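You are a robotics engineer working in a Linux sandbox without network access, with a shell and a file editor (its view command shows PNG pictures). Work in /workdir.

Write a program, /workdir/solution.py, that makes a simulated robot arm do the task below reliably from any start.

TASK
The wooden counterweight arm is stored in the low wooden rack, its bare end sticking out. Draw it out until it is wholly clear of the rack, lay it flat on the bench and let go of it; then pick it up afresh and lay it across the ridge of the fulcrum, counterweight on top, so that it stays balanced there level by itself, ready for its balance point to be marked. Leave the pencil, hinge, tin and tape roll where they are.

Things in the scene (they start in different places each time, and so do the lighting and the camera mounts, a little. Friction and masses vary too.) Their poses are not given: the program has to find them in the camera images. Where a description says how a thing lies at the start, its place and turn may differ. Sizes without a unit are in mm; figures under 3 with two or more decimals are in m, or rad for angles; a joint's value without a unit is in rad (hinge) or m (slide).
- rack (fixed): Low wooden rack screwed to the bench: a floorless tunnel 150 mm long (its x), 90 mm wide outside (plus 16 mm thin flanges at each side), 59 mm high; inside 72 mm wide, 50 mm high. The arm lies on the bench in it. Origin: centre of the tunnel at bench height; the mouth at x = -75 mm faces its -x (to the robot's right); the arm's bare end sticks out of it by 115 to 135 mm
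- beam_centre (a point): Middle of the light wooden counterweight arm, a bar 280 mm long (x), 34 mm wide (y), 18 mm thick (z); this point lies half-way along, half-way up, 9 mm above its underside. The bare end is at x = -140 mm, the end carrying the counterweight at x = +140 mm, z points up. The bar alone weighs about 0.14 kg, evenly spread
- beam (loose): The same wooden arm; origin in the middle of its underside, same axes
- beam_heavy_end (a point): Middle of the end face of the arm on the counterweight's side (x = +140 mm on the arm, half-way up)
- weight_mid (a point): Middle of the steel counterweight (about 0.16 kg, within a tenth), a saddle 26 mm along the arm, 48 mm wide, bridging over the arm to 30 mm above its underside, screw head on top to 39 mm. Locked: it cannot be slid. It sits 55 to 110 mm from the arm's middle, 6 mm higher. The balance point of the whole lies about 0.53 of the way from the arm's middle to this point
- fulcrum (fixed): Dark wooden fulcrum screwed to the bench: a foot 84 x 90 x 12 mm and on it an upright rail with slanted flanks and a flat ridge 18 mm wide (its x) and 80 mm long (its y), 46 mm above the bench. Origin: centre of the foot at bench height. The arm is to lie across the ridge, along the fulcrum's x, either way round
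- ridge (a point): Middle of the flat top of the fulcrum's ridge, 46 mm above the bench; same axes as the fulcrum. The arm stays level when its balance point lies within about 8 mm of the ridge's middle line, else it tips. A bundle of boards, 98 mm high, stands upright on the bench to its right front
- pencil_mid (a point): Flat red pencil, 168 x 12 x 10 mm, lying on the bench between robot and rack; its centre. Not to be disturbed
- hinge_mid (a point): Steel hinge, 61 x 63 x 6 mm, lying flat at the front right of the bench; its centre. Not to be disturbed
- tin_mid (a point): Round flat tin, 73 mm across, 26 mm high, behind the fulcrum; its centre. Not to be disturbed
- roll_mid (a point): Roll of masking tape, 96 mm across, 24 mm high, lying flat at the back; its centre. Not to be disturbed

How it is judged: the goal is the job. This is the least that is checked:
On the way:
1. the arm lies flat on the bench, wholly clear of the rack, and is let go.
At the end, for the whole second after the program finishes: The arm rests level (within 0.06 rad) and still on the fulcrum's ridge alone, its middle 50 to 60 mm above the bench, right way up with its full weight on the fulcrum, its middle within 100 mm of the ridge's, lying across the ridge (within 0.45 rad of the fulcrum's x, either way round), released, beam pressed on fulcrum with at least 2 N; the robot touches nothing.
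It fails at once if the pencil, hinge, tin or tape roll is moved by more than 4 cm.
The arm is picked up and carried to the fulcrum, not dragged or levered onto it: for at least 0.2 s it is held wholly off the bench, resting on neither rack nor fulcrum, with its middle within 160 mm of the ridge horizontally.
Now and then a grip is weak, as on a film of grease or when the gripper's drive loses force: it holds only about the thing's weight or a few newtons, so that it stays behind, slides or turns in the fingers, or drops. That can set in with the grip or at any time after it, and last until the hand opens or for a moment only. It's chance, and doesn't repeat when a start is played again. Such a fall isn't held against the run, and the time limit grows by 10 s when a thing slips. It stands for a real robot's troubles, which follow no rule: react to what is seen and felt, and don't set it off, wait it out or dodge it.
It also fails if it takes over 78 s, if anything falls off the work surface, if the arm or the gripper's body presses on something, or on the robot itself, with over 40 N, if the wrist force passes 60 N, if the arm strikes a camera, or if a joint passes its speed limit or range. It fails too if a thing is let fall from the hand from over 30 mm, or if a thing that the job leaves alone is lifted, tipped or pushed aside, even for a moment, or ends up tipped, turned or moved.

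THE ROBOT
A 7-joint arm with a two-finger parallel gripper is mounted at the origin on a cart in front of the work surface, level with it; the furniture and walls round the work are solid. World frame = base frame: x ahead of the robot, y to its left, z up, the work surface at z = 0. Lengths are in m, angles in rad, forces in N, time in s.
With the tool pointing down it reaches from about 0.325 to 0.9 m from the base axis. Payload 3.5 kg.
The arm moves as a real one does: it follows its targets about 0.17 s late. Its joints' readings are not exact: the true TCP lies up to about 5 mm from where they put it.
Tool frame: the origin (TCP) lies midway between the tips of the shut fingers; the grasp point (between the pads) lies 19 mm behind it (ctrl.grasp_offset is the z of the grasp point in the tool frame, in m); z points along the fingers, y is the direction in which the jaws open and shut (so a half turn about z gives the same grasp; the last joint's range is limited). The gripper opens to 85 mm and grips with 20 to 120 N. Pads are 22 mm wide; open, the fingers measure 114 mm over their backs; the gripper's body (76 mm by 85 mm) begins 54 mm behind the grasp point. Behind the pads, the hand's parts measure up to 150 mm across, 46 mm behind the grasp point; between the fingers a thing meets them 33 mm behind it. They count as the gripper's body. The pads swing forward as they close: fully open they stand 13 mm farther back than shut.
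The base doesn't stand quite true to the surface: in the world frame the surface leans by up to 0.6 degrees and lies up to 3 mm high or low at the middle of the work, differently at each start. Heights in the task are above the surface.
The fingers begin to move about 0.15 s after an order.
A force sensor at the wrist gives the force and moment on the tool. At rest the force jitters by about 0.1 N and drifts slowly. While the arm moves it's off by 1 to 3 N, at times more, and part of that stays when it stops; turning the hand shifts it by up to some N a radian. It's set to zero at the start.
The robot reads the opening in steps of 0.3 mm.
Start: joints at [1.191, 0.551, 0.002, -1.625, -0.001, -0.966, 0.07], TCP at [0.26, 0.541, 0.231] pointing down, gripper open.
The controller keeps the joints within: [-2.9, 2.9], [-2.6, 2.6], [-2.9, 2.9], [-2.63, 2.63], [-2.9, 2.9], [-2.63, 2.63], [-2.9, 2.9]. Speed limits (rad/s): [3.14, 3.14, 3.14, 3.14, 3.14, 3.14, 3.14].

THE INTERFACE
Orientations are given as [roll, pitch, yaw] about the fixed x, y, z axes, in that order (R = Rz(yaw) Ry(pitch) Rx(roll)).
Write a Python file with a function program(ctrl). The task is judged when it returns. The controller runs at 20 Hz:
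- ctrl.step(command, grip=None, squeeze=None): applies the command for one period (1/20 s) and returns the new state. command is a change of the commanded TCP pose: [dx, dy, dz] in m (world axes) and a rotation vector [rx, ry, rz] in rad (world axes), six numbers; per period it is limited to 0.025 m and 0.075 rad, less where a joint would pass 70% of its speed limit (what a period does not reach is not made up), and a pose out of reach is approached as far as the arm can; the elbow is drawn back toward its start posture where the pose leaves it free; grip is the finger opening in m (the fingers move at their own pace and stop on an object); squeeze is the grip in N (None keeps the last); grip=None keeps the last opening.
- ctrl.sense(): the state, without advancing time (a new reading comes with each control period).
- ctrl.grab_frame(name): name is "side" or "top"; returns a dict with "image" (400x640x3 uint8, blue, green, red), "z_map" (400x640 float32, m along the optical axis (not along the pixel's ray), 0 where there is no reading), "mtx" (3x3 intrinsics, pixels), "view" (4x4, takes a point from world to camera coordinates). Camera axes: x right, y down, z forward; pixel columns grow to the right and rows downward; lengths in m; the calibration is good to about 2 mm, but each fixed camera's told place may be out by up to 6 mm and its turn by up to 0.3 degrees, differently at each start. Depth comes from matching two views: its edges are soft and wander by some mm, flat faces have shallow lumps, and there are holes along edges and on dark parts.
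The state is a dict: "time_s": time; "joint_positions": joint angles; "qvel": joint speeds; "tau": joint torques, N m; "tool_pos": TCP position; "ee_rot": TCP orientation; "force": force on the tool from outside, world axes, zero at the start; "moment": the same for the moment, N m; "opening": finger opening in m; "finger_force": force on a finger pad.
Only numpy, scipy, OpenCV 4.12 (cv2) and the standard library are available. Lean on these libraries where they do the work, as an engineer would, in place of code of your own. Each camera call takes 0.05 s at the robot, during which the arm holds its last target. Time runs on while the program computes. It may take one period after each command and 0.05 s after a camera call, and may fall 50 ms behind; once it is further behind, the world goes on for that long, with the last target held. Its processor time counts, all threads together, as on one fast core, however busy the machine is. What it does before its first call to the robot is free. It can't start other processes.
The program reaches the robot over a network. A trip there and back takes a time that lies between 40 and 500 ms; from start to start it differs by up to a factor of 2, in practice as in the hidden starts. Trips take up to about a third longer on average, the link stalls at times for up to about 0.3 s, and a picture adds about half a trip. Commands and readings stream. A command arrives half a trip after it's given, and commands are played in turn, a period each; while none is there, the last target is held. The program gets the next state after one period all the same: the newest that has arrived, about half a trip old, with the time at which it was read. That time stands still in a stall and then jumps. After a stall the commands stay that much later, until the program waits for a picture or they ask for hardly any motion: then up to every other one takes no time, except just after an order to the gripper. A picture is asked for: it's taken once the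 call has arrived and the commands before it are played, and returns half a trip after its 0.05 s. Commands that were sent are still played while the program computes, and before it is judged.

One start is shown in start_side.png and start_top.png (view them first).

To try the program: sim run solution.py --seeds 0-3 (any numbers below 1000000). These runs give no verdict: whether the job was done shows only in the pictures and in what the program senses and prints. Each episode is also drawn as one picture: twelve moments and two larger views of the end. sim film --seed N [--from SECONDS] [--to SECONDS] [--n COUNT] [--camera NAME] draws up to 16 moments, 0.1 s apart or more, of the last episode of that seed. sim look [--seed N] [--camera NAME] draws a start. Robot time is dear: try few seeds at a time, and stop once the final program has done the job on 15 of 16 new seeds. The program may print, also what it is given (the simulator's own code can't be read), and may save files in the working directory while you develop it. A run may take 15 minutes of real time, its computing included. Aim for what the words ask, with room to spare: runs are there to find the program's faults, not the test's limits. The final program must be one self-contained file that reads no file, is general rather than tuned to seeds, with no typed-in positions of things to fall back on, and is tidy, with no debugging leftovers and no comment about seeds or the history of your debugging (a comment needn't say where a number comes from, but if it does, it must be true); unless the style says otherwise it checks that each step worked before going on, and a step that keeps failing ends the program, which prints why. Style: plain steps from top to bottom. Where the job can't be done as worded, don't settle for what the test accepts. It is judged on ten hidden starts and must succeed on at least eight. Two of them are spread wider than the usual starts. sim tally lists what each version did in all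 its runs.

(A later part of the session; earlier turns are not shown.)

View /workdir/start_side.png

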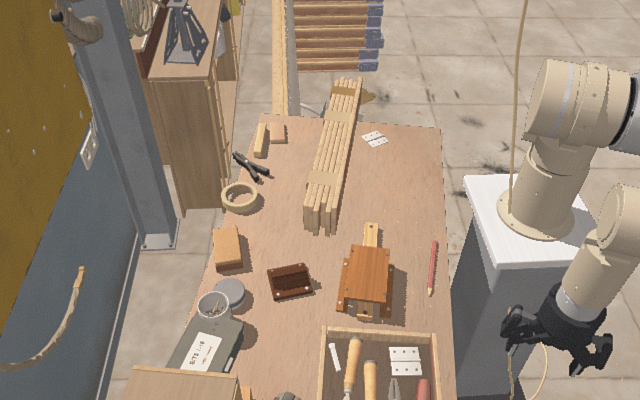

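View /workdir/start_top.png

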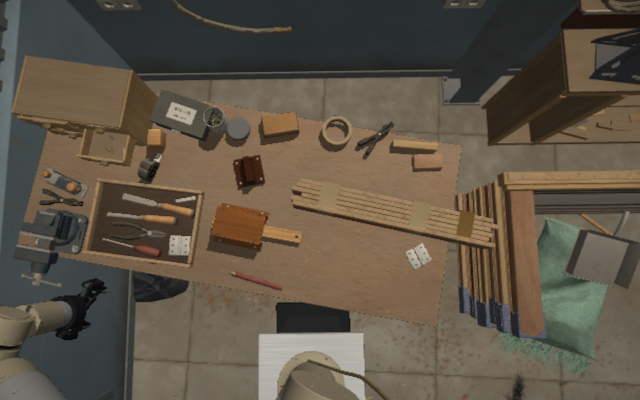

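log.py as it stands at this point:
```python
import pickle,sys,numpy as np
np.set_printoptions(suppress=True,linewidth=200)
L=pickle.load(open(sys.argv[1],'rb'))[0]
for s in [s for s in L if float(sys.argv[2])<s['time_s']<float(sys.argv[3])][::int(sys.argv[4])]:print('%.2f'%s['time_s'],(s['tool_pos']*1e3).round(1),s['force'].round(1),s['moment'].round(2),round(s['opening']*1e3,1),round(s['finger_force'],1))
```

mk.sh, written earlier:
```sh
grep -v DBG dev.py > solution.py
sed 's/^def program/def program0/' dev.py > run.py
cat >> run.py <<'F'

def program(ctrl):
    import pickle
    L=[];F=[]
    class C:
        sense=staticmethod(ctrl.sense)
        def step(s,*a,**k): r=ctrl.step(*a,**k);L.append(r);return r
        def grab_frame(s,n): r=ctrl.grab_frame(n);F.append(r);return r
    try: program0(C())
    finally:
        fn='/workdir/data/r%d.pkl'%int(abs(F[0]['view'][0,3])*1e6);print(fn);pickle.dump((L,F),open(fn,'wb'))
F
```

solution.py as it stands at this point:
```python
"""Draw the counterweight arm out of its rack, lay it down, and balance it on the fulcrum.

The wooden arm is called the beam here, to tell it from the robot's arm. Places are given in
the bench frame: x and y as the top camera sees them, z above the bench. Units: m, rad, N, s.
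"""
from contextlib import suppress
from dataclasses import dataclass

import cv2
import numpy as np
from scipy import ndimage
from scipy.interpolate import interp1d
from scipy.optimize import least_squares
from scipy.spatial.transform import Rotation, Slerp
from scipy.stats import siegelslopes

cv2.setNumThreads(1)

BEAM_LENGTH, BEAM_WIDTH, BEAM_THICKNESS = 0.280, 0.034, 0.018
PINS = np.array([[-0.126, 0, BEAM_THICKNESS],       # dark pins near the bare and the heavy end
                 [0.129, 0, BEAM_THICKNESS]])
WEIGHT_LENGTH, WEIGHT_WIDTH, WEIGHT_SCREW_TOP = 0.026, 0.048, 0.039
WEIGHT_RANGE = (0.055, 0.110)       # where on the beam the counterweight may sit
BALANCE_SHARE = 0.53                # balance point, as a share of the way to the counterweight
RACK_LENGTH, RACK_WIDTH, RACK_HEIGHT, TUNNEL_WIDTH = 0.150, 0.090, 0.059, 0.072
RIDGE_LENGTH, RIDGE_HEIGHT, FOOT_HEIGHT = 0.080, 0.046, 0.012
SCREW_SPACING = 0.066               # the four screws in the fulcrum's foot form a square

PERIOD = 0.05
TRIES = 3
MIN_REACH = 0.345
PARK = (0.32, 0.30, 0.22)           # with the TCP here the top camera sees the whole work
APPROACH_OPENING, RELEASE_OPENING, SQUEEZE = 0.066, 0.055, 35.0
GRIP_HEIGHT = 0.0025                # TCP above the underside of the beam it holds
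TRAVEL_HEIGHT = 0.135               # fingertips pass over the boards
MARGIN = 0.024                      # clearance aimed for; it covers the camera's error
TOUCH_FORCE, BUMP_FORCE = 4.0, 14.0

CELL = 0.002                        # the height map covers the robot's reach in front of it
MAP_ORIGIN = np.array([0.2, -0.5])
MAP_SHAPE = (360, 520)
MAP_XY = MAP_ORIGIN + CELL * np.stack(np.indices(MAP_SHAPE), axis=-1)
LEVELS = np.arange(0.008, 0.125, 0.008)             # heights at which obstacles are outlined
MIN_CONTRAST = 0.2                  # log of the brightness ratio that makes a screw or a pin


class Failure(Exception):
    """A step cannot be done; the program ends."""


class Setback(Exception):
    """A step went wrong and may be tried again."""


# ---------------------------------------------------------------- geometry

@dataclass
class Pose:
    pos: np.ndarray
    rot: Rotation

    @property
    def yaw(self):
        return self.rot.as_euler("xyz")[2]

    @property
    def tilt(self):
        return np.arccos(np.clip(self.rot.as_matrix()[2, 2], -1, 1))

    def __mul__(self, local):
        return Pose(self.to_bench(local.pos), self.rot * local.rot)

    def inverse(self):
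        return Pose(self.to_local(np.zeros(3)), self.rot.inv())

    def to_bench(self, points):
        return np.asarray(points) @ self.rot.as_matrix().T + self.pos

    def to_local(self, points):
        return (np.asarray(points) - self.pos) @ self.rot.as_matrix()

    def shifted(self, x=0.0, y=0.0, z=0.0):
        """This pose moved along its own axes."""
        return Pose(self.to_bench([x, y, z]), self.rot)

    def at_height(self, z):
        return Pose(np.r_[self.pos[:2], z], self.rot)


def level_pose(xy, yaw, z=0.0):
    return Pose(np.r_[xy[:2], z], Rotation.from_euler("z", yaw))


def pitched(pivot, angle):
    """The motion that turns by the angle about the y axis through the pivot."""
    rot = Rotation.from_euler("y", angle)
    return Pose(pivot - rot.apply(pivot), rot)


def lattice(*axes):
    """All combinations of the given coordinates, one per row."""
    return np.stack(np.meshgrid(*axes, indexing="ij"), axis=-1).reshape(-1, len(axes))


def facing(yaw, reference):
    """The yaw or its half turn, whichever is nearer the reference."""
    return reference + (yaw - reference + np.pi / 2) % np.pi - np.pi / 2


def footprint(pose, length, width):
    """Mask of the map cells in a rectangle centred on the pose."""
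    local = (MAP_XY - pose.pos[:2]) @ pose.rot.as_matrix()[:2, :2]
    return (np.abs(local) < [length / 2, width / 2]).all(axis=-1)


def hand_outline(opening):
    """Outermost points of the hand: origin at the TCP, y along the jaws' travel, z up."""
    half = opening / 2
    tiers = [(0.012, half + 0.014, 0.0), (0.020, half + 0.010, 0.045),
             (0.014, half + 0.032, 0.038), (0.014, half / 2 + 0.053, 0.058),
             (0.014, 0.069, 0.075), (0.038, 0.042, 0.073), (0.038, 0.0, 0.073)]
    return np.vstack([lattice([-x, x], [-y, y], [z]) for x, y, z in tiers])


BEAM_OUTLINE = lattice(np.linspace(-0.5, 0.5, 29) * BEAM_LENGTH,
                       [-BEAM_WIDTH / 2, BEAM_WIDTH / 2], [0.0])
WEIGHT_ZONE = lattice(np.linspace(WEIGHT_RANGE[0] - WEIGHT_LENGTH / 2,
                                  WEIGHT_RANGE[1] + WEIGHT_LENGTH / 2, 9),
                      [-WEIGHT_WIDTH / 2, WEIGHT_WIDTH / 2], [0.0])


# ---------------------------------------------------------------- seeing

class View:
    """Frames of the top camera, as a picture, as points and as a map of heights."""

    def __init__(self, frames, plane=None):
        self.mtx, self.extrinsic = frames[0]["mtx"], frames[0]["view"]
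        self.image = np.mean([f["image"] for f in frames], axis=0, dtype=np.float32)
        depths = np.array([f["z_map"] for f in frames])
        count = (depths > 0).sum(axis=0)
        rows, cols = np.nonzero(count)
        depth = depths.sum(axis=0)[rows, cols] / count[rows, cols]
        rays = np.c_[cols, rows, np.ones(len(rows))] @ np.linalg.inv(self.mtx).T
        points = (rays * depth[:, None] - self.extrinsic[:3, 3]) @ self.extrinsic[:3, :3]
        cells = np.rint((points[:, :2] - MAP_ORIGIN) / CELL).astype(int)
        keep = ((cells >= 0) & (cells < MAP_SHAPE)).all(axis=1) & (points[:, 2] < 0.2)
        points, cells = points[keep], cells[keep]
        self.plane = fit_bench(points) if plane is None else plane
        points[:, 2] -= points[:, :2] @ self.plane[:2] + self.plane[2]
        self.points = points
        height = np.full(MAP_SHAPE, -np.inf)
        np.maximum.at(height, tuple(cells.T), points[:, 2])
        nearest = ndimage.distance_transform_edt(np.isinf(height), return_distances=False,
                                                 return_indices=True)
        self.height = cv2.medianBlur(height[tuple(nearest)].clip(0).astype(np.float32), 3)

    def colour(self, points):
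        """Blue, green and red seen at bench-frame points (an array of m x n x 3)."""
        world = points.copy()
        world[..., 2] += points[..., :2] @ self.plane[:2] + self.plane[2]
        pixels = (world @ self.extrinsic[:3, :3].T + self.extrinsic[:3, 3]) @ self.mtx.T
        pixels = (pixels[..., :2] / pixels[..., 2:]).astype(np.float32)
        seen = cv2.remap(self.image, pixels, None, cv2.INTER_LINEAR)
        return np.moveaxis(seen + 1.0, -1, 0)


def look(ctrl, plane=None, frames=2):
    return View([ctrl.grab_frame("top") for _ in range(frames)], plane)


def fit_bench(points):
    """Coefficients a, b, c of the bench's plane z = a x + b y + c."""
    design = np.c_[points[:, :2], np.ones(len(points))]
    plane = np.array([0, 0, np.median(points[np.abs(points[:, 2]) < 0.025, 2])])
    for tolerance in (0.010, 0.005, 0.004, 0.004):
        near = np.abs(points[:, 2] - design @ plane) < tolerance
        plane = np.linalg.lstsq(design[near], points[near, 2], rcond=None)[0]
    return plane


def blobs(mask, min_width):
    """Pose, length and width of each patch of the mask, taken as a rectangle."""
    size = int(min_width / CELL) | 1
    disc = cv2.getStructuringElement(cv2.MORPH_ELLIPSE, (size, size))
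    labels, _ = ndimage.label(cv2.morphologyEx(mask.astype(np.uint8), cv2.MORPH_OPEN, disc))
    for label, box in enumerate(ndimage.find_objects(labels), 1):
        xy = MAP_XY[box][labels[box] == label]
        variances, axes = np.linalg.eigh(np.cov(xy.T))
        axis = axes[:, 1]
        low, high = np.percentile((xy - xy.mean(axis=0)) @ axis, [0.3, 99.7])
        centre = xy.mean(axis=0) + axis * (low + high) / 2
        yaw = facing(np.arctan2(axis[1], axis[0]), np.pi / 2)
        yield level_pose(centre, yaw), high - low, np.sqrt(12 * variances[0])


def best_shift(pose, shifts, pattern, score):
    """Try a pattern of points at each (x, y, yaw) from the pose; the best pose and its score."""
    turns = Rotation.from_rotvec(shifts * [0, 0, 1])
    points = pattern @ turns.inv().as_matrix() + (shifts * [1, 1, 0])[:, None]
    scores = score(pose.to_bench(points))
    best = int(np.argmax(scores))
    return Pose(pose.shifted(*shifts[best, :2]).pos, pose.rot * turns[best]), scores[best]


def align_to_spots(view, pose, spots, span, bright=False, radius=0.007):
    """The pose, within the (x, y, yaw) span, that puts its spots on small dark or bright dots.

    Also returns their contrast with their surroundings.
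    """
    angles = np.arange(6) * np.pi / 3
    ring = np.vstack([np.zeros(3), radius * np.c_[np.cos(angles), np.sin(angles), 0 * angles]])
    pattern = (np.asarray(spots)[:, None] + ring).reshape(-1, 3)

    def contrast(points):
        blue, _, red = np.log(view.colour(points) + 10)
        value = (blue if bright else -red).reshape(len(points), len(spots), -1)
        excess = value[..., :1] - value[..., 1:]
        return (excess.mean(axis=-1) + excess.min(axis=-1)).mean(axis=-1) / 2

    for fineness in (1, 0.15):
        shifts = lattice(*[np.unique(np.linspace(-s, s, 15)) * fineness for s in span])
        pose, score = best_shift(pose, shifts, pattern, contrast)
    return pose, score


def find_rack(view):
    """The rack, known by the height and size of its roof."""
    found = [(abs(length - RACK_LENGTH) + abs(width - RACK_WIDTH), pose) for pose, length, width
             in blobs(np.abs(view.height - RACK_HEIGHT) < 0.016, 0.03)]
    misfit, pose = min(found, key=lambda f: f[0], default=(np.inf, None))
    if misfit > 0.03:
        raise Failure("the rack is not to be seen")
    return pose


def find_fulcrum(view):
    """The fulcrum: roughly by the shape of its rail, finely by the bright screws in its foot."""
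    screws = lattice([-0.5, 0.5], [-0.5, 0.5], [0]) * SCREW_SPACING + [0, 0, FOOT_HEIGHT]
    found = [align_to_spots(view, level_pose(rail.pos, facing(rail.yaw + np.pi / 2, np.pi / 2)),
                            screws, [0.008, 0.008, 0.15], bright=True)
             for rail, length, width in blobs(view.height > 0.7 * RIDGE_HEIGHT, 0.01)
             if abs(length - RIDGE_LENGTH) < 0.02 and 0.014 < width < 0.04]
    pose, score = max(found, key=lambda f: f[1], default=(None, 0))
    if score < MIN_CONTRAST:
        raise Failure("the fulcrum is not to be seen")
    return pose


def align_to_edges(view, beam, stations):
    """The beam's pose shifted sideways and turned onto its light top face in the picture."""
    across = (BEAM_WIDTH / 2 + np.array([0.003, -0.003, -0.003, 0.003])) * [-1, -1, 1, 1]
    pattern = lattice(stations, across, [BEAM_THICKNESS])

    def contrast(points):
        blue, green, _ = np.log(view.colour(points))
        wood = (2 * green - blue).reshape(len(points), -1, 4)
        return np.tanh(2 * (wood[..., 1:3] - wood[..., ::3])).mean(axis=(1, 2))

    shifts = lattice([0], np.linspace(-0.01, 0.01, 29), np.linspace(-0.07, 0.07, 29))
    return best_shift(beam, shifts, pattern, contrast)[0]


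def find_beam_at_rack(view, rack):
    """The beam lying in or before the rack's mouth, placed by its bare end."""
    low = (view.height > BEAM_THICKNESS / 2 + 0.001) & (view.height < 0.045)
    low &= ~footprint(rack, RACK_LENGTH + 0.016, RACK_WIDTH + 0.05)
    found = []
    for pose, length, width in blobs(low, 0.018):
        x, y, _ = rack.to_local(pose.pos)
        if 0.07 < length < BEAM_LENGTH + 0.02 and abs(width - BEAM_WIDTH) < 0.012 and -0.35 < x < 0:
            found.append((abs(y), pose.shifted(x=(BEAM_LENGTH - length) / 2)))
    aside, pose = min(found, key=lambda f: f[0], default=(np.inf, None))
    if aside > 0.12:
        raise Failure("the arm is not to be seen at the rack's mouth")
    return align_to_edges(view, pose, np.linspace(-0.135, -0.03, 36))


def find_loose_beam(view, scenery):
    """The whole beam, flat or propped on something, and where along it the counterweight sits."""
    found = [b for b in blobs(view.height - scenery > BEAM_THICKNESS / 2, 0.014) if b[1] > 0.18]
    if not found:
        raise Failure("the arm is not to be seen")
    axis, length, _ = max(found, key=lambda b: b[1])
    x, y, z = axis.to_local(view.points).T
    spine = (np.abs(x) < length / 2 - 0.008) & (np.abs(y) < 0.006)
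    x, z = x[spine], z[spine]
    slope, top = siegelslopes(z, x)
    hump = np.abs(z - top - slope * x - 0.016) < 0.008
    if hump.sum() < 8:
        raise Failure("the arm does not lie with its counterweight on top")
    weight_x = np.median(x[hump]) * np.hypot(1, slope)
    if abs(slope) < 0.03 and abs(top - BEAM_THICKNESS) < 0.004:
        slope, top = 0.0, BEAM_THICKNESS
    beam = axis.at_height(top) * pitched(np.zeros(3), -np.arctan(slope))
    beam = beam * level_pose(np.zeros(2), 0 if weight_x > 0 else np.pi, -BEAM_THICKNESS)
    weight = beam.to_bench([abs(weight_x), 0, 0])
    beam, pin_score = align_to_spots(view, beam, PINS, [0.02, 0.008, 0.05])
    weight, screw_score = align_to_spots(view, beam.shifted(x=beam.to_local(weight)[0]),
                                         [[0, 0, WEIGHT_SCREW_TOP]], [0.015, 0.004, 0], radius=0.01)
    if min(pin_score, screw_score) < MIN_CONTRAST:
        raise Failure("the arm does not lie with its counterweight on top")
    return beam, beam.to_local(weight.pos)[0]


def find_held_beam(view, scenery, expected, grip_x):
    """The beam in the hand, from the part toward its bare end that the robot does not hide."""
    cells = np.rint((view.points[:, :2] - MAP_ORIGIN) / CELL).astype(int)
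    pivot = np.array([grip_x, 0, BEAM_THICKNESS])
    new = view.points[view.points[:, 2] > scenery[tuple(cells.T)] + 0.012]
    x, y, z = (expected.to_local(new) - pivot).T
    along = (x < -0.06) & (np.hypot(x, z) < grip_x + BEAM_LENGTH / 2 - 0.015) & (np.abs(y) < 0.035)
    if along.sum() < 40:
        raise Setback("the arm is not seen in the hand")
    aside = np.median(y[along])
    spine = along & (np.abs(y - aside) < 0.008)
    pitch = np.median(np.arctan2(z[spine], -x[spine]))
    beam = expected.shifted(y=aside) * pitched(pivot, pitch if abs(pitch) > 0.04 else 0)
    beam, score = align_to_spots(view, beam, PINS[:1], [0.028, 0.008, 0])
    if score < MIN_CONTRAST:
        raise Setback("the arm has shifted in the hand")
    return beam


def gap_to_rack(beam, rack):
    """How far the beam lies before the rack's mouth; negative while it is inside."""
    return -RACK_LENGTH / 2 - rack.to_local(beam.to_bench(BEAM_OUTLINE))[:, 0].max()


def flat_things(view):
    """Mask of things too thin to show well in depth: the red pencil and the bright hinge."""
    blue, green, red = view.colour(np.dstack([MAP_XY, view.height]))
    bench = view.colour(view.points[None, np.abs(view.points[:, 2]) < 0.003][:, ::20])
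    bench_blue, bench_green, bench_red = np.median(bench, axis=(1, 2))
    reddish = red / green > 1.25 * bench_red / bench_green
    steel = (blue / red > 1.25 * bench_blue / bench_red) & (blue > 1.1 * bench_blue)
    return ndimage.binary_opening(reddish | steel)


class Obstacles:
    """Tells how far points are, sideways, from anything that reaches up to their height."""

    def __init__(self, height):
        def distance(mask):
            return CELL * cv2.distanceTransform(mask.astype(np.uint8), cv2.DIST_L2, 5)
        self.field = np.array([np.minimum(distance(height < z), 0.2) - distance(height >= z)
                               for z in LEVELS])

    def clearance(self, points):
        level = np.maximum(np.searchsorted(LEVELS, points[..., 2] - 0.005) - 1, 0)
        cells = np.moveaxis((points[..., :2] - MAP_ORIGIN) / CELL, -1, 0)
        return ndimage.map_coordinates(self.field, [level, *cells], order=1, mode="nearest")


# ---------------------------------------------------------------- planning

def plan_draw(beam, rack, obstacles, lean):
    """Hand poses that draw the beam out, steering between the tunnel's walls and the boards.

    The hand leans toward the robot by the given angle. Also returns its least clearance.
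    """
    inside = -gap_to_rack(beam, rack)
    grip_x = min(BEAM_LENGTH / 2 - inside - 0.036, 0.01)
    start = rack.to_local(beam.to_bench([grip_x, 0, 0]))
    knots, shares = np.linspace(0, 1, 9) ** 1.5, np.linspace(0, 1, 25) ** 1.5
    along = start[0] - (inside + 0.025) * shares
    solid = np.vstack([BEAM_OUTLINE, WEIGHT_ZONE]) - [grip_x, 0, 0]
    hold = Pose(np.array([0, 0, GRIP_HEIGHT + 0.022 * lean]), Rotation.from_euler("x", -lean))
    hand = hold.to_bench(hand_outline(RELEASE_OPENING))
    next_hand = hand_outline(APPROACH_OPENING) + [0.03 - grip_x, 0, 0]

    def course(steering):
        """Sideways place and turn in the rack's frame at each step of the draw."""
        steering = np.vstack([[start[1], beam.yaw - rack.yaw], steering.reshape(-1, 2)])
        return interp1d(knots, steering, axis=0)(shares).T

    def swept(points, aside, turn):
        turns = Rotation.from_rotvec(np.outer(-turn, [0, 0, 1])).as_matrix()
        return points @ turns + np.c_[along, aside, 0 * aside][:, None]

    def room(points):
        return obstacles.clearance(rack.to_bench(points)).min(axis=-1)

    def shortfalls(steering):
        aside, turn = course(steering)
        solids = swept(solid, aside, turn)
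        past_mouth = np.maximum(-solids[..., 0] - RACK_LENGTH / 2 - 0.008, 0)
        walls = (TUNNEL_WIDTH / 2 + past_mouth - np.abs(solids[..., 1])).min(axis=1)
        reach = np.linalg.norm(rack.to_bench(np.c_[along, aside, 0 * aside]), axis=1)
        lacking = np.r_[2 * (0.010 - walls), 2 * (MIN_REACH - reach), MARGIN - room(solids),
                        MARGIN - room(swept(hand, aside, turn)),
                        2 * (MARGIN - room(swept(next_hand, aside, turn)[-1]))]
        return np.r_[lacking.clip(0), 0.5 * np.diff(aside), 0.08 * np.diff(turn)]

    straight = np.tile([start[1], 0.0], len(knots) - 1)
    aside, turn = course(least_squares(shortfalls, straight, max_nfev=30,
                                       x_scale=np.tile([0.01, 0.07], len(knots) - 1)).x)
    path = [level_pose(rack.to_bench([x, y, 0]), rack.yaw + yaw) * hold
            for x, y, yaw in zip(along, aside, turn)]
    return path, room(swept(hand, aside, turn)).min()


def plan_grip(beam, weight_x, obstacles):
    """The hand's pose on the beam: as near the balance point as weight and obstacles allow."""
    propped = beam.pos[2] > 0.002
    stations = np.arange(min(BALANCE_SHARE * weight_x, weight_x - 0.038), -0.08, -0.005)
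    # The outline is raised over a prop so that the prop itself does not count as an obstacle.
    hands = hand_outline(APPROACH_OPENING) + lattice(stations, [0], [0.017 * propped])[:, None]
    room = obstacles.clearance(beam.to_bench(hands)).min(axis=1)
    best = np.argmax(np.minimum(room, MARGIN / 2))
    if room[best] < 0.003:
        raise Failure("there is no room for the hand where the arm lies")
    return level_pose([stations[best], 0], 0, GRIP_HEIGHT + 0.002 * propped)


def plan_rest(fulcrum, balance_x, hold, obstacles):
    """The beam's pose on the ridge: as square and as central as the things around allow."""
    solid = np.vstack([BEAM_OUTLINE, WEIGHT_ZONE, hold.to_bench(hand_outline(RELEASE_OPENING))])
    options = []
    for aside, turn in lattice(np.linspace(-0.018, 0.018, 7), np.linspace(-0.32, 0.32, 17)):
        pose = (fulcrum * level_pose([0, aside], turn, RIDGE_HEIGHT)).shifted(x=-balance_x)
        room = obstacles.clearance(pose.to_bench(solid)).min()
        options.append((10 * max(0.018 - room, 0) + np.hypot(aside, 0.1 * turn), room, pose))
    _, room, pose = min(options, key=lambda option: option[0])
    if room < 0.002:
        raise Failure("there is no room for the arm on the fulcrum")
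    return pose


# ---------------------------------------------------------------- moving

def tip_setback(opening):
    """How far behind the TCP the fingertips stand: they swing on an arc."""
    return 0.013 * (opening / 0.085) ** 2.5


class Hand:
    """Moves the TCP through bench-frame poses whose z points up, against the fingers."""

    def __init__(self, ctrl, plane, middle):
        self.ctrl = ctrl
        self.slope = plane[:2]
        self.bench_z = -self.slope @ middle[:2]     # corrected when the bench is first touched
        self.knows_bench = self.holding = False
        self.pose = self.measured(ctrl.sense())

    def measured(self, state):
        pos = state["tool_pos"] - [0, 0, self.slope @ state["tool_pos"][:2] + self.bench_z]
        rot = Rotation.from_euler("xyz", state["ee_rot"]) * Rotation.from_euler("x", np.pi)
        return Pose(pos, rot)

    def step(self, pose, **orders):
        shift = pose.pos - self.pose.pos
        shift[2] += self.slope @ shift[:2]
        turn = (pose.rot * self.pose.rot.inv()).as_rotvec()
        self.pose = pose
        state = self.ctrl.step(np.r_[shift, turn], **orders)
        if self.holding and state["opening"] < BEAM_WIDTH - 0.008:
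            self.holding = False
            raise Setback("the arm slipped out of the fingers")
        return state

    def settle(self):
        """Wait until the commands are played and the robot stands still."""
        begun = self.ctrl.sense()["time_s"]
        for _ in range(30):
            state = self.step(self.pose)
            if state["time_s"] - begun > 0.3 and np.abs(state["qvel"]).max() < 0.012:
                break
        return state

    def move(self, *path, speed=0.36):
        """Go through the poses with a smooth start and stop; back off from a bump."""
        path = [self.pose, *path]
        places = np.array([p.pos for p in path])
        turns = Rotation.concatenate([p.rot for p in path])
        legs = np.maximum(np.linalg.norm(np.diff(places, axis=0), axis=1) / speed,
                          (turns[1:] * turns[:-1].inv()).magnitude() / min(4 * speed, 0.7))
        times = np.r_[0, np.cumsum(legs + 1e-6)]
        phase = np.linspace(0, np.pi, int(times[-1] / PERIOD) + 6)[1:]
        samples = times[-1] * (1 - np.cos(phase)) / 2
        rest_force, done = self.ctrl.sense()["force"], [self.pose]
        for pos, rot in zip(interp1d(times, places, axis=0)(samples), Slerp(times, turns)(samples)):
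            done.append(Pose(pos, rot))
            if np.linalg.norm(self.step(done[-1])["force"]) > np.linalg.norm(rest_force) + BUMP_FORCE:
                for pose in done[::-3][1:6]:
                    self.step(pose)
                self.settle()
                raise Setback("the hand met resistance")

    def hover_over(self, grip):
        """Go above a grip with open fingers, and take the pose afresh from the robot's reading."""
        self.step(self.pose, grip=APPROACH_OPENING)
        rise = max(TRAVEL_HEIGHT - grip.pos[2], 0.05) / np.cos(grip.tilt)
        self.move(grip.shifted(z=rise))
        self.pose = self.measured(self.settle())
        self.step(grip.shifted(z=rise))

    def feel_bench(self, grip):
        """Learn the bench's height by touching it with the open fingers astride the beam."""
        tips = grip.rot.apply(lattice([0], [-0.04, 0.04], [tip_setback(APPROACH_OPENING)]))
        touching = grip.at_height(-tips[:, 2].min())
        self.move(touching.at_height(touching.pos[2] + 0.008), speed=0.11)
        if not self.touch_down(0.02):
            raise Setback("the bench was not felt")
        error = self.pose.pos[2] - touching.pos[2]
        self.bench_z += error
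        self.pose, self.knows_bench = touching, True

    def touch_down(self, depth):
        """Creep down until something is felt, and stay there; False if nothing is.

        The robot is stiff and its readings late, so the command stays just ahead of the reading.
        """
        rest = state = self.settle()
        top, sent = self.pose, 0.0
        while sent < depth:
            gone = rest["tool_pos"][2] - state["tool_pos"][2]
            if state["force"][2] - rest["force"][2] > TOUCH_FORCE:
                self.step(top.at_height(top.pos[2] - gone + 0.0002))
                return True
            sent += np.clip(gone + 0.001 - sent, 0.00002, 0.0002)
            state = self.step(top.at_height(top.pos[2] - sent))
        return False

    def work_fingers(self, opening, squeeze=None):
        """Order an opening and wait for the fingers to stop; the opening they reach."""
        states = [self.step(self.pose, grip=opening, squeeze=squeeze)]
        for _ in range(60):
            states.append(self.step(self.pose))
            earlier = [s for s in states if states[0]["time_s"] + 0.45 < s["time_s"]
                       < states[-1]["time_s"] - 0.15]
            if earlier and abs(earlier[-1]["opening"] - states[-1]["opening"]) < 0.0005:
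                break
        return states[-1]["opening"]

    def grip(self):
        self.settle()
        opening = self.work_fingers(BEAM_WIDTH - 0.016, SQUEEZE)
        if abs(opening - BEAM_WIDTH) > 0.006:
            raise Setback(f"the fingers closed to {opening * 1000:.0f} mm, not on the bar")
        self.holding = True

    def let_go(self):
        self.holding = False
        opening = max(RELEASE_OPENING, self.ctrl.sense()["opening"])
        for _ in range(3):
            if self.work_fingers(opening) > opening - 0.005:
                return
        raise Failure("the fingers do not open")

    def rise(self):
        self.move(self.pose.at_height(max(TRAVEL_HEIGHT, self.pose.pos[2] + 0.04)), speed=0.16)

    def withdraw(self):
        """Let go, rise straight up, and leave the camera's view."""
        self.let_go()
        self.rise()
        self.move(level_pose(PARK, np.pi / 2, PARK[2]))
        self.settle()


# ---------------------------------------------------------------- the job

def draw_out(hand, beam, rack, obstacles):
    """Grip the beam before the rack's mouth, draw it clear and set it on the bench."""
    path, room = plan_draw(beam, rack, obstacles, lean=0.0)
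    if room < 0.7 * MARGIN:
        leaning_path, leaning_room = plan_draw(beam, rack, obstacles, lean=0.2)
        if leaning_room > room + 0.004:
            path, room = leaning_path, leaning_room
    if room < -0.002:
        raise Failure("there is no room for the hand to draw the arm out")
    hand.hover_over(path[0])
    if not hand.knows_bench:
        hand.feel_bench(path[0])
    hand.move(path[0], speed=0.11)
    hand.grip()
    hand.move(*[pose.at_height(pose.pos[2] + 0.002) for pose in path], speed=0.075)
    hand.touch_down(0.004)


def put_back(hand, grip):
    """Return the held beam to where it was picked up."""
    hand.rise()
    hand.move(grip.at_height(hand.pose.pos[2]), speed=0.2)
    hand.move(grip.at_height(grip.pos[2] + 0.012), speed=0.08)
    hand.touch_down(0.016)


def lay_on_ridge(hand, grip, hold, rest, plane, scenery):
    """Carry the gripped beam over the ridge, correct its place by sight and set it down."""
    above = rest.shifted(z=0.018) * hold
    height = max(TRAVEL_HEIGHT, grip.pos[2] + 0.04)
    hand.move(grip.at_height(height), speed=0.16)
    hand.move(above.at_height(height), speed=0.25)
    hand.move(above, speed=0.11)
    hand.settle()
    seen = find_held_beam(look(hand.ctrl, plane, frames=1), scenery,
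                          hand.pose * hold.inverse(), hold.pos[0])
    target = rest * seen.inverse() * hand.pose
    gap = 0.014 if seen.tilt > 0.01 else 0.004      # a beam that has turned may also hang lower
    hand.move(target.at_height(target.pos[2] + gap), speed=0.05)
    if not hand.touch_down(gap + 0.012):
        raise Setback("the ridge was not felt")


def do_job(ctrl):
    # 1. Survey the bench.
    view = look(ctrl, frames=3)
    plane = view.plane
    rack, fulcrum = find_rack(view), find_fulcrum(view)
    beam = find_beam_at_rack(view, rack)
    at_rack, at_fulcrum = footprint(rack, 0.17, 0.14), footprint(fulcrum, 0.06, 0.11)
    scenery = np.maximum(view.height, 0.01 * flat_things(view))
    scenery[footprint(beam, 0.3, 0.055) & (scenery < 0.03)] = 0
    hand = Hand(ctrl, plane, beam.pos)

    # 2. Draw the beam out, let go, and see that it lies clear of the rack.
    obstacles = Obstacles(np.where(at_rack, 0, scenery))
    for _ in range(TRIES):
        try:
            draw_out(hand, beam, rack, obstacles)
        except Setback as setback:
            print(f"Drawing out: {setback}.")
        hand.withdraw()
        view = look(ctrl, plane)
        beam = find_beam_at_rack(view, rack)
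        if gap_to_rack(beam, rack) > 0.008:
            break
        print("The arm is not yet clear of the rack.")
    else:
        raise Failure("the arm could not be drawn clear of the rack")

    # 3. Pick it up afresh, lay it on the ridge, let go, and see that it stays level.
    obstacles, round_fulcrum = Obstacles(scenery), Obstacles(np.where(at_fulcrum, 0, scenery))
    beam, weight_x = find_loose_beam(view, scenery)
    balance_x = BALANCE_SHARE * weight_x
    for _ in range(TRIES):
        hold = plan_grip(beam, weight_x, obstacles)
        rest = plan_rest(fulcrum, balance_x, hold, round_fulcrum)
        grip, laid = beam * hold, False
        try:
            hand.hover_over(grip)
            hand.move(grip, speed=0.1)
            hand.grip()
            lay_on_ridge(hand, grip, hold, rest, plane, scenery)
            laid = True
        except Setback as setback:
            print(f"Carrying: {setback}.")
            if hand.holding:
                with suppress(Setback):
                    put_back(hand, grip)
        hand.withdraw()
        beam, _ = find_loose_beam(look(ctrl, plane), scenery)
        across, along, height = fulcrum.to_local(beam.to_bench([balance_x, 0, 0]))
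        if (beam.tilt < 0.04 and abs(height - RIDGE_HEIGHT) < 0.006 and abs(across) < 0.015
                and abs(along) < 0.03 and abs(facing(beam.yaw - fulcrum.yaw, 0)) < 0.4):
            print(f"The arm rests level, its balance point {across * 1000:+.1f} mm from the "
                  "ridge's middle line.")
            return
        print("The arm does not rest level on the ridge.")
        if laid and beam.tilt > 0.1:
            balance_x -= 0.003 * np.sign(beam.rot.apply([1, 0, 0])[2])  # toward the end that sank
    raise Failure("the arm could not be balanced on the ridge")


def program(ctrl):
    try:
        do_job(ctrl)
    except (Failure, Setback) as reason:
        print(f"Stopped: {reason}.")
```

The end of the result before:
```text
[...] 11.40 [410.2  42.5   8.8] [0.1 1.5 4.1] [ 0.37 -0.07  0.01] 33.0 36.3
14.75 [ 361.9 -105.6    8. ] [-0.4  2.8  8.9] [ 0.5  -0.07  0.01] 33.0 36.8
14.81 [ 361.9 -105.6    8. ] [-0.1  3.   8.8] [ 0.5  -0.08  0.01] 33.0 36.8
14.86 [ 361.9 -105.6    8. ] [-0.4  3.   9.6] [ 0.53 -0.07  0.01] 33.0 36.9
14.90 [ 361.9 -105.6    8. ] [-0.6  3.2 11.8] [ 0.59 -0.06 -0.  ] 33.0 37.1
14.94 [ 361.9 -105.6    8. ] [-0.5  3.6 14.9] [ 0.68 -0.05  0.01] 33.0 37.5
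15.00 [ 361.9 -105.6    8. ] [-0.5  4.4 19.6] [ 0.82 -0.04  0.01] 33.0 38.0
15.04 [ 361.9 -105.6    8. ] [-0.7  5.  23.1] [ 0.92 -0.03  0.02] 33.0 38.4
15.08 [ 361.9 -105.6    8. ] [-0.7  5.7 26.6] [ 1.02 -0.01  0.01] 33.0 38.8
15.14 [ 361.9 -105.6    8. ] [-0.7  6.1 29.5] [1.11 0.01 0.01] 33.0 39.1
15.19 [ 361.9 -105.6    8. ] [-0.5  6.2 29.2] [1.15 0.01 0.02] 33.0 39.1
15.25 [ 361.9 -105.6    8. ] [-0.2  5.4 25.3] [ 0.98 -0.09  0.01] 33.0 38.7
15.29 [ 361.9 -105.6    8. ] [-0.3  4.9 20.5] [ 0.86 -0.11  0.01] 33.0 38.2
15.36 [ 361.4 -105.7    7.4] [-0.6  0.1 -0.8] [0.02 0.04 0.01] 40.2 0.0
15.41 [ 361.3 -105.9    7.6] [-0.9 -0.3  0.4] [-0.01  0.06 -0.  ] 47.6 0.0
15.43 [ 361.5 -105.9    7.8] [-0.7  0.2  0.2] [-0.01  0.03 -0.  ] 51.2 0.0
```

```bash
cd /workdir; python3 log.py data/r9235.pkl 9.4 15 3;  python3 log.py data/r9235.pkl 23 33 4
```

```text
9.45 [413.6  77.7   6.8] [-0.7  0.2 -0.2] [0.01 0.03 0.  ] 65.9 0.0
9.59 [413.6  77.7   6.9] [-0.6  0.1 -0.1] [-0.01  0.03  0.  ] 65.9 0.0
9.75 [413.6  77.7   6.9] [-0.9 -0.1 -0.3] [-0.    0.03 -0.  ] 64.5 0.0
9.89 [413.4  77.7   6.9] [-3.  -0.1 -0.2] [-0.01  0.18  0.01] 44.0 0.0
10.06 [413.6  77.7   7.2] [-0.9  2.   4.6] [ 0.36  0.23 -0.02] 33.2 35.5
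10.20 [413.4  77.7   7. ] [-1.2  0.1  3.1] [0.01 0.11 0.03] 33.2 35.7
10.35 [413.4  77.7   6.9] [-0.9  0.2  0.5] [0.06 0.09 0.04] 33.8 8.4
10.49 [413.4  77.7   6.9] [-1.1  0.1 -0.5] [0.05 0.09 0.04] 33.8 8.2
10.66 [413.3  77.5   7.7] [-0.5 -0.4 -0.5] [ 0.    0.08 -0.  ] 33.8 7.9
10.79 [415.5  75.    8.7] [-2.4 -0.2 -0.2] [0.12 0.12 0.02] 33.8 7.6
10.95 [419.6  69.9   8.8] [-0.6  0.6 -0.1] [0.17 0.12 0.01] 33.8 7.6
11.07 [421.1  64.2   8.7] [-0.9  1.2 -0.8] [0.15 0.07 0.03] 33.8 7.7
11.24 [416.9  53.8   8.9] [-1.1  5.  14.5] [ 0.85 -0.08  0.04] 33.0 37.6
11.40 [410.2  42.5   8.8] [0.1 1.5 4.1] [ 0.37 -0.07  0.01] 33.0 36.3
11.56 [403.6  29.3   8.8] [-0.7  2.3  6.5] [ 0.46 -0.09  0.02] 33.0 36.5
11.71 [398.5  15.1   8.7] [-0.1  2.2  7.3] [ 0.48 -0.09  0.01] 33.0 36.6
11.85 [393.8   0.8   8.6] [-0.4  1.9  7.6] [ 0.47 -0.09 -0.  ] 33.0 36.6
12.00 [388.8 -14.6   8.5] [0.5 1.9 6.4] [ 0.47 -0.11  0.01] 33.0 36.6
12.14 [384.4 -29.1   8.5] [0.8 2.5 6.7] [ 0.48 -0.12 -0.  ] 33.0 36.7
12.30 [379.6 -44.7   8.4] [-0.2  3.2  7.2] [ 0.5  -0.13  0.  ] 33.0 36.7
12.44 [375.7 -57.9   8.3] [-0.8  3.5  8.6] [ 0.52 -0.14 -0.  ] 33.0 36.7
12.60 [371.7 -71.3   8.2] [0.6 3.9 8.9] [ 0.53 -0.14 -0.01] 33.0 36.8
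12.74 [368.8 -81.8   8.2] [-0.   2.6  9.2] [ 0.54 -0.16 -0.  ] 33.0 36.8
12.90 [366.  -91.5   8.1] [0.1 3.1 8.7] [ 0.55 -0.16 -0.01] 33.0 36.8
13.04 [364.1 -98.2   8.1] [0.6 2.7 9.5] [ 0.53 -0.17  0.  ] 33.0 36.8
13.20 [ 362.7 -103.2    8.1] [0.1 2.8 8.2] [ 0.48 -0.16 -0.02] 33.0 36.7
13.34 [ 362.  -105.1    8.1] [0.4 2.6 7.9] [ 0.47 -0.19 -0.01] 33.0 36.7
13.50 [ 362.  -105.2    8.1] [-0.4  1.5  7.8] [ 0.25 -0.02 -0.06] 33.0 36.7
13.65 [ 362.  -105.2    8.1] [-0.4  2.4  5.4] [ 0.37 -0.05 -0.06] 33.0 36.5
13.79 [ 361.9 -105.5    8.1] [-0.5  1.9  5.1] [ 0.36 -0.06  0.01] 33.0 36.4
13.96 [ 361.9 -105.7    8. ] [-0.6  3.   9.3] [ 0.53 -0.07  0.01] 33.0 36.9
14.11 [ 361.9 -105.7    8. ] [-0.4  2.9  8.8] [ 0.48 -0.06  0.01] 33.0 36.9
14.23 [ 361.9 -105.7    8. ] [-0.3  2.8  9. ] [ 0.49 -0.08  0.01] 33.0 36.9
14.39 [ 361.9 -105.6    8. ] [-0.4  3.   8.7] [ 0.5  -0.07  0.02] 33.0 36.9
14.55 [ 361.9 -105.6    8. ] [-0.4  2.9  8.9] [ 0.5  -0.08  0.01] 33.0 36.9
14.70 [ 361.9 -105.6    8. ] [-0.2  2.7  9.1] [ 0.51 -0.09  0.01] 33.0 36.9
14.86 [ 361.9 -105.6    8. ] [-0.4  3.   9.6] [ 0.53 -0.07  0.01] 33.0 36.9
23.02 [397.6  -4.7  75.6] [-2.   1.2  0.2] [ 0.    0.03 -0.  ] 65.9 0.0
23.21 [397.5  -4.7  50.3] [-1.3  1.   0.1] [ 0.    0.03 -0.  ] 65.9 0.0
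23.40 [397.3  -4.8  28.3] [-0.7  0.2  0.1] [0.   0.02 0.  ] 65.9 0.0
23.62 [397.3  -4.8  12.2] [-0.4  0.1 -0.4] [-0.01  0.03  0.01] 65.9 0.0
23.81 [397.4  -4.8   7. ] [-0.5  0.2 -0.3] [0.01 0.03 0.  ] 65.9 0.0
24.02 [397.8  -4.7   6.8] [-0.9  0.4 -0.3] [-0.01  0.02  0.  ] 65.9 0.0
24.06 [397.7  -4.7   6.7] [-0.7  0.2 -0.3] [0.01 0.02 0.  ] 65.9 0.0
24.41 [396.7  -4.7   6.3] [-2.2  0.5  1.5] [ 0.09  0.34 -0.02] 39.1 0.8
24.60 [397.7  -4.7   6.5] [-0.2  1.2  8.9] [ 0.21  0.09 -0.02] 33.2 37.0
24.81 [397.7  -4.7   6.5] [-0.3  0.8  8. ] [ 0.12  0.03 -0.02] 33.2 36.9
25.02 [397.7  -4.7   6.5] [ 0.3 -0.5  0.9] [-0.16 -0.12 -0.01] 33.2 36.0
25.19 [395.7  -4.8  15. ] [-0.7 -0.7 -4.2] [-0.    0.04  0.01] 33.2 35.5
25.41 [396.9  -4.7  46.9] [-1.2  1.6 -3.9] [ 0.    0.03 -0.01] 33.2 35.6
25.58 [397.2  -4.6  80.4] [ 1.1 -0.6 -4.5] [-0.    0.02  0.  ] 33.2 35.6
25.78 [397.3  -4.5 115.8] [-0.8  1.1 -2.9] [0.   0.04 0.01] 33.2 35.6
26.01 [397.5  -4.5 137.1] [-1.1 -0.2 -2.2] [-0.    0.04 -0.  ] 33.2 35.6
26.21 [399.   -3.9 138.7] [-1.8 -1.  -3.6] [-0.07  0.12  0.  ] 33.2 35.6
26.38 [416.9   7.1 138.8] [-1.3 -2.8 -3.2] [-0.03  0.11 -0.  ] 33.2 35.6
26.60 [459.8  34.1 138.4] [-2.8  0.8 -1.2] [-0.03  0.1  -0.  ] 33.2 35.6
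26.80 [512.6  67.6 137.9] [-3.5 -0.3 -2.7] [ 0.    0.05 -0.  ] 33.2 35.6
26.92 [544.6  88.  137.4] [-1.6  1.4 -3.9] [-0.    0.03 -0.01] 33.2 35.6
27.21 [611.2 131.6 135.9] [-2.5 -0.4 -2.9] [0.03 0.01 0.  ] 33.2 35.6
27.42 [634.2 146.3 135.3] [-1.8  0.4 -3.3] [ 0.05 -0.01  0.01] 33.2 35.6
27.61 [638.7 147.3 135.6] [-2.5 -0.3 -2.1] [-0.04  0.12  0.  ] 33.2 35.6
27.82 [640.2 147.8 118.5] [-1.7  0.4 -2.6] [-0.01  0.09 -0.  ] 33.2 35.6
28.01 [639.7 147.4  94.7] [-1.6  0.1 -3.5] [-0.    0.08  0.01] 33.2 35.6
28.21 [639.5 147.5  76.1] [-2.7  0.7 -3.6] [-0.    0.07  0.  ] 33.2 35.6
28.40 [640.2 147.5  71.8] [-2.1 -0.2 -2.9] [-0.    0.07  0.01] 33.2 35.6
28.42 [640.3 147.4  71.8] [-2.4 -0.  -2.6] [-0.    0.06  0.  ] 33.2 35.6
29.08 [640.  147.6  71.1] [-2.1 -0.  -3. ] [-0.01  0.07  0.01] 33.2 35.6
29.26 [640.1 147.6  71.1] [-2.3 -0.  -3. ] [-0.02  0.08 -0.01] 33.2 35.6
29.48 [640.1 149.3  67.4] [-1.6  0.2 -3.2] [-0.01  0.05  0.  ] 33.2 35.6
29.68 [637.3 151.5  59.7] [-2.4 -0.  -3.8] [-0.    0.08  0.01] 33.2 35.6
29.88 [636.9 152.3  57.3] [-2.  -0.  -3.3] [ 0.    0.08 -0.01] 33.2 35.6
30.07 [637.  152.2  57.4] [-2.1 -0.1 -3.2] [-0.01  0.07  0.  ] 33.2 35.6
30.15 [637.1 152.2  57.4] [-2.3 -0.2 -2.8] [0.   0.08 0.01] 33.2 35.6
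30.49 [636.8 152.2  56.2] [-1.9  0.1 -2.9] [-0.01  0.07  0.  ] 33.2 35.6
30.68 [636.8 152.2  56. ] [-2.1 -0.1 -2.8] [ 0.    0.07 -0.01] 33.2 35.6
30.88 [636.7 152.2  55.2] [-2.  -0.1 -3. ] [0.   0.08 0.01] 33.2 35.6
31.07 [636.7 152.2  54.7] [-2.  -0.2 -2.7] [-0.01  0.08  0.01] 33.2 35.6
31.29 [636.8 152.3  53.9] [-2.   0.1 -3.3] [-0.01  0.07  0.  ] 33.2 35.6
31.48 [636.9 152.3  53.4] [-2.1 -0.1 -2.7] [-0.    0.08 -0.  ] 33.2 35.6
31.68 [637.  152.3  53.3] [-3.7  0.1  2.6] [0.07 0.37 0.01] 33.2 36.2
31.82 [637.  152.3  53.3] [-4.8  0.3  7.4] [0.12 0.62 0.01] 33.2 36.8
32.08 [637.1 152.2  52.6] [-2.2 -0.1 -0.3] [-0.01  0.1  -0.  ] 45.2 0.0
32.28 [637.3 152.3  52.9] [-1.8 -0.1 -0.2] [-0.    0.07 -0.  ] 55.1 0.0
32.47 [637.1 152.3  53.2] [-2.2 -0.1  0.2] [-0.    0.08 -0.01] 55.1 0.0
32.68 [636.8 152.3  53.4] [-2.1 -0.1  0. ] [-0.    0.08 -0.  ] 55.1 0.0
32.86 [635.7 151.9  61. ] [-2.2 -0.6 -1.5] [-0.01  0.08 -0.  ] 55.1 0.0
```

```bash
cd /workdir; cat > ed.py <<'E'
s=open('dev.py').read()
def rep(a,b):
    global s
    assert s.count(a)==1,a
    s=s.replace(a,b);open('dev.py','w').write(s)
def between(a,b,t):
    i=s.index(a);rep(s[i:s.index(b,i)],t)
E
python3 - <<'E'
from ed import *
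rep('''        self.knows_bench = self.holding = False
''','''        self.knows_bench = self.holding = False
        self.empty_force = 0.0                      # upward force read with nothing in the hand
''')
rep('''        top, sent = self.pose, 0.0
''','''        top, sent = self.pose, 0.0
        free = min(rest["force"][2], self.empty_force) if self.holding else rest["force"][2]
''')
rep('state["force"][2] - rest["force"][2] > TOUCH_FORCE','state["force"][2] > free + TOUCH_FORCE')
rep('''        self.settle()
        opening = self.work''','''        self.empty_force = self.settle()["force"][2]
        opening = self.work''')
rep('''speed=0.36):
        """Go through the poses with a smooth start and stop; back off from a bump."""''','''speed=0.36, min_squeeze=0.0):
        """Go smoothly through the poses; back off from a bump, stop if the grip is too weak."""''')
rep('''            if np.linalg.norm(self.step(done[-1])["force"]) >''','''            state = self.step(done[-1])
            if min_squeeze and state["finger_force"] < min_squeeze:
                raise Setback("the grip went weak")
            if np.linalg.norm(state["force"]) >''')
rep('hand.move(grip.at_height(height), speed=0.16)','hand.move(grip.at_height(height), speed=0.12, min_squeeze=SQUEEZE / 2)')
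rep('''    hand.rise()
    hand.move(grip.at_height(hand.pose.pos[2]), speed=0.2)
    hand.move(grip.at_height(grip.pos[2] + 0.012), speed=0.08)
''','''    if np.linalg.norm((hand.pose.pos - grip.pos)[:2]) > 0.005:
        hand.rise()
        hand.move(grip.at_height(hand.pose.pos[2]), speed=0.2)
    hand.move(grip.at_height(min(grip.pos[2] + 0.01, hand.pose.pos[2])), speed=0.11)
''')
rep('''at_rack, at_fulcrum = footprint(rack, 0.17, 0.14), footprint(fulcrum, 0.06, 0.11)''','''at_rack = footprint(rack.shifted(x=0.012), 0.195, 0.14)
    at_fulcrum = footprint(fulcrum, 0.06, 0.11)''')
rep('max(0.018 - room, 0)','max(0.013 - room, 0)')
E
cat > tail.txt <<'E'
        w=[(round(s['time_s'],1),round(s['finger_force'])) for a,s in zip(L,L[3:]) if .03<s['opening']<.036 and .03<a['opening']<.036 and s['finger_force']<22 and a['finger_force']<22]
        if w: print('WEAK',w[0],w[-1])
        p=max(L,key=lambda s:np.linalg.norm(s['force']));print('peak',p['time_s'],p['force'].round(1))
E
echo 'cat tail.txt >> run.py' >> mk.sh; sh mk.sh; sim run run.py --seeds 14,35,20,32,29,25,17,10 | grep -v drawn
```

```text
seed 14: ran (40.43 s, 0.79 s of it while the program computed)
  peaks (forces smoothed over 0.04 s; joint_speed as a share of its limit): {'wrist_N': 11.76, 'joint_speed': 0.43}
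  printed:
    DBG fulcrum [1.25] [0.6826 0.1011 0.    ] 1.791
    DBG draw lean 0.0 walls,beam,reach,next [2, 35, 401, 24] hand 2 inside 0.159 [-0.1111  0.003   0.    ] 0.004 0.06 -0.182
    DBG draw lean 0.2 walls,beam,reach,next [6, 35, 418, 17] hand 17 inside 0.159 [-0.1111  0.003   0.    ] 0.004 0.043 -0.079
    DBG bench -0.0006
    DBG gap 0.022 t 23.8
    DBG beam [ 0.422  -0.0234  0.    ] [0.    0.    1.349] w 0.0759 [0.081  0.0017 0.    ] scores 0.82 0.79
    DBG grip 0.0429 room 0.019
    DBG rest room 0.048 turn 0.00 [0.    0.    0.046]
    DBG held pitch -0.002 score 0.93 n 468 [-0.0006 -0.0004  0.    ]
    DBG ridge touch 0.0009
    DBG beam [0.6992 0.0612 0.0447] [0.000e+00 1.000e-03 1.848e+00] w 0.0785 [ 0.0798  0.0041 -0.    ] scores 0.46 0.79
    The arm rests level, its balance point +0.3 mm from the ridge's middle line.
    /workdir/data/r2287.pkl
    peak 28.2083 [-1.5  2.5 15.4]
seed 35: ran (37.09 s, 0.47 s of it while the program computed)
  peaks (forces smoothed over 0.04 s; joint_speed as a share of its limit): {'wrist_N': 18.55, 'joint_speed': 0.39}
  printed:
    DBG fulcrum [0.9] [0.6884 0.0483 0.    ] 1.67
    DBG draw lean 0.0 walls,beam,reach,next [6, 36, 410, 27] hand 21 inside 0.146 [-0.1117 -0.009   0.    ] 0.064 0.034 -0.081
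    DBG bench 0.0028
    DBG gap 0.017 t 20.5
    DBG beam [0.4194 0.0068 0.    ] [0.   0.   1.29] w 0.094 [ 0.0972 -0.0011  0.    ] scores 0.62 0.63
    DBG grip 0.0515 room 0.027
    DBG rest room 0.027 turn 0.00 [0.    0.    0.046]
    DBG held pitch 0.001 score 0.68 n 514 [-0.0022  0.0004  0.    ]
    DBG ridge touch 0.0009
    DBG beam [ 0.6951 -0.0027  0.0441] [ 0.    -0.01   1.676] w 0.1033 [0.0988 0.0038 0.    ] scores 0.65 0.51
    The arm rests level, its balance point +0.1 mm from the ridge's middle line.
    /workdir/data/r28552.pkl
    peak 24.625 [-1.9  6.9 45.5]
seed 20: ran (37.85 s, 0.43 s of it while the program computed)
  peaks (forces smoothed over 0.04 s; joint_speed as a share of its limit): {'wrist_N': 19.06, 'joint_speed': 0.39}
  printed:
    DBG fulcrum [1.23, 0.01] [0.6342 0.1513 0.    ] 1.566
    DBG draw lean 0.0 walls,beam,reach,next [9, 35, 345, 24] hand 23 inside 0.154 [-0.1113 -0.0037  0.    ] 0.02 0.01 0.011
    DBG bench -0.0002
    DBG gap 0.027 t 21.5
    DBG beam [ 0.3478 -0.0124  0.    ] [0.    0.    1.384] w 0.0938 [ 0.0948 -0.0025  0.    ] scores 0.79 0.49
    DBG grip 0.0503 room 0.022
    DBG rest room 0.017 turn 0.12 [ 0.    -0.006  0.046]
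    DBG held pitch -0.013 score 0.77 n 517 [-0.0012  0.0006  0.    ]
    DBG ridge touch 0.0016
    DBG beam [0.6458 0.1026 0.045 ] [ 0.    -0.002  1.687] w 0.0903 [ 0.0916  0.0019 -0.    ] scores 0.78 0.59
    The arm rests level, its balance point +1.3 mm from the ridge's middle line.
    /workdir/data/r32025.pkl
    peak 17.7333 [-1.4  3.3 19.7]
seed 32: ran (45.9 s, 0.43 s of it while the program computed)
  peaks (forces smoothed over 0.04 s; joint_speed as a share of its limit): {'wrist_N': 16.79, 'joint_speed': 0.4}
  printed:
    DBG fulcrum [1.12] [0.666  0.2711 0.    ] 1.839
    DBG draw lean 0.0 walls,beam,reach,next [5, 80, 397, 39] hand 37 inside 0.157 [-0.1112  0.0048  0.    ] 0.012 0.001 -0.011
    DBG bench 0.0022
    DBG gap 0.022 t 20.8
    DBG beam [ 0.3966 -0.0442  0.    ] [0.    0.    1.335] w 0.0977 [ 0.0982 -0.0025  0.    ] scores 0.70 0.73
    DBG grip 0.052 room 0.042
    DBG rest room 0.070 turn 0.00 [0.    0.    0.046]
    Carrying: the grip went weak.
    DBG beam [ 0.3966 -0.0441  0.    ] [0.    0.    1.339] w 0.0991 [0.0998 0.0018 0.    ] scores 0.72 0.73
    The arm does not rest level on the ridge.
    DBG grip 0.052 room 0.042
    DBG rest room 0.070 turn 0.00 [0.    0.    0.046]
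    DBG held pitch 0.012 score 0.78 n 471 [-0.004  -0.0049  0.    ]
    DBG ridge touch -0.0006
    DBG beam [0.6817 0.2223 0.0446] [-0.    -0.005  1.843] w 0.0923 [ 0.0983  0.0028 -0.    ] scores 0.63 0.73
    The arm rests level, its balance point +0.8 mm from the ridge's middle line.
    /workdir/data/r19685.pkl
    WEAK (25.7, 12) (25.7, 0)
    peak 10.5167 [-2.7  1.8 17. ]
seed 29: ran (38.79 s, 0.51 s of it while the program computed)
  peaks (forces smoothed over 0.04 s; joint_speed as a share of its limit): {'wrist_N': 15.3, 'joint_speed': 0.43}
  printed:
    DBG fulcrum [1.21, 0.06] [0.5974 0.2029 0.    ] 1.852
    DBG draw lean 0.0 walls,beam,reach,next [8, 23, 387, 46] hand 27 inside 0.149 [-0.1114  0.0009  0.    ] -0.029 0.031 -0.141
    DBG bench 0.0011
    DBG gap 0.029 t 22.2
    DBG beam [ 0.3675 -0.1184 -0.    ] [0.    0.    1.213] w 0.0611 [0.0562 0.0003 0.    ] scores 0.80 0.90
    DBG grip 0.0182 room 0.05
    DBG rest room 0.016 turn 0.04 [0.    0.    0.046]
    DBG held pitch -0.014 score 0.82 n 371 [0.0012 0.0021 0.    ]
    DBG ridge touch 0.0010
    DBG beam [0.6075 0.1746 0.0455] [-0.    -0.013  1.887] w 0.0504 [0.0556 0.0017 0.    ] scores 0.81 0.83
    The arm rests level, its balance point -0.2 mm from the ridge's middle line.
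    /workdir/data/r19875.pkl
    peak 10.675 [-2.   2.4 15.7]
seed 25: ran (36.44 s, 0.23 s of it while the program computed)
  peaks (forces smoothed over 0.04 s; joint_speed as a share of its limit): {'wrist_N': 13.84, 'joint_speed': 0.41}
  printed:
    DBG fulcrum [1.04] [0.6155 0.264  0.    ] 1.811
    DBG draw lean 0.0 walls,beam,reach,next [11, 74, 403, 32] hand 34 inside 0.141 [-0.111   0.0007  0.    ] -0.001 0.001 -0.001
    DBG bench 0.0023
    DBG gap 0.021 t 20.2
    DBG beam [ 0.3919 -0.0823  0.    ] [0.    0.    1.358] w 0.0618 [ 0.0581 -0.0005  0.    ] scores 0.89 0.54
    DBG grip 0.0201 room 0.035
    DBG rest room 0.060 turn 0.00 [0.    0.    0.046]
    DBG held pitch 0.002 score 0.95 n 368 [0.0006 0.0028 0.    ]
    DBG ridge touch 0.0015
    DBG beam [0.6234 0.2355 0.0445] [ 0.    -0.004  1.803] w 0.0533 [ 0.0603  0.0045 -0.    ] scores 0.94 0.62
    The arm rests level, its balance point +1.2 mm from the ridge's middle line.
    /workdir/data/r47542.pkl
    peak 11.325 [-1.2  2.2 17.7]
seed 17: ran (36.0 s, 0.5 s of it while the program computed)
  peaks (forces smoothed over 0.04 s; joint_speed as a share of its limit): {'wrist_N': 20.1, 'joint_speed': 0.37}
  printed:
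    DBG fulcrum [0.96, 0.06] [0.663  0.1124 0.    ] 1.883
    DBG draw lean 0.0 walls,beam,reach,next [10, 33, 349, 25] hand 24 inside 0.153 [-0.1112 -0.0014  0.    ] 0.012 0.005 -0.012
    DBG bench 0.0034
    DBG gap 0.027 t 19.5
    DBG beam [0.3532 0.0063 0.    ] [0.    0.    1.308] w 0.0956 [ 0.0947 -0.0011  0.    ] scores 0.84 0.82
    DBG grip 0.0502 room 0.032
    DBG rest room 0.041 turn 0.00 [0.    0.    0.046]
    DBG held pitch 0.005 score 0.90 n 500 [-0.0006  0.002   0.    ]
    DBG ridge touch 0.0009
    DBG beam [0.6795 0.066  0.044 ] [ 0.    -0.01   1.896] w 0.097 [0.0935 0.0033 0.    ] scores 0.65 0.81
    The arm rests level, its balance point +1.0 mm from the ridge's middle line.
    /workdir/data/r5224.pkl
    peak 10.175 [-2.1  4.3 36.2]
seed 10: ran (48.47 s, 0.25 s of it while the program computed)
  peaks (forces smoothed over 0.04 s; joint_speed as a share of its limit): {'wrist_N': 17.2, 'joint_speed': 0.43}
  printed:
    DBG fulcrum [0.95] [0.6    0.1354 0.    ] 1.786
    DBG draw lean 0.0 walls,beam,reach,next [10, 45, 392, 48] hand 46 inside 0.159 [-0.1111 -0.0017  0.    ] -0.003 -0.001 -0.0
    DBG bench 0.0043
    DBG gap 0.027 t 20.9
    DBG beam [ 0.3747 -0.1146  0.    ] [0.    0.    1.338] w 0.0791 [0.0776 0.0004 0.    ] scores 0.72 0.67
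    DBG grip 0.0396 room 0.048
    DBG rest room 0.014 turn 0.16 [ 0.    -0.012  0.046]
    Carrying: the grip went weak.
    DBG beam [ 0.3753 -0.1152  0.    ] [0.    0.    1.342] w 0.0791 [ 0.0772 -0.0007  0.    ] scores 0.62 0.67
    The arm does not rest level on the ridge.
    DBG grip 0.0396 room 0.048
    DBG rest room 0.014 turn 0.16 [ 0.    -0.012  0.046]
    DBG held pitch 0.006 score 0.79 n 445 [-0.0034 -0.0013  0.    ]
    DBG ridge touch -0.0011
    DBG beam [0.6273 0.1001 0.0442] [-0.    -0.016  1.948] w 0.0728 [ 0.0766 -0.0003 -0.    ] scores 0.79 0.58
    The arm rests level, its balance point +0.3 mm from the ridge's middle line.
    /workdir/data/r25274.pkl
    WEAK (25.6, 10) (28.5, 1)
    peak 9.55 [-0.8  1.4 17.6]
8 run
```

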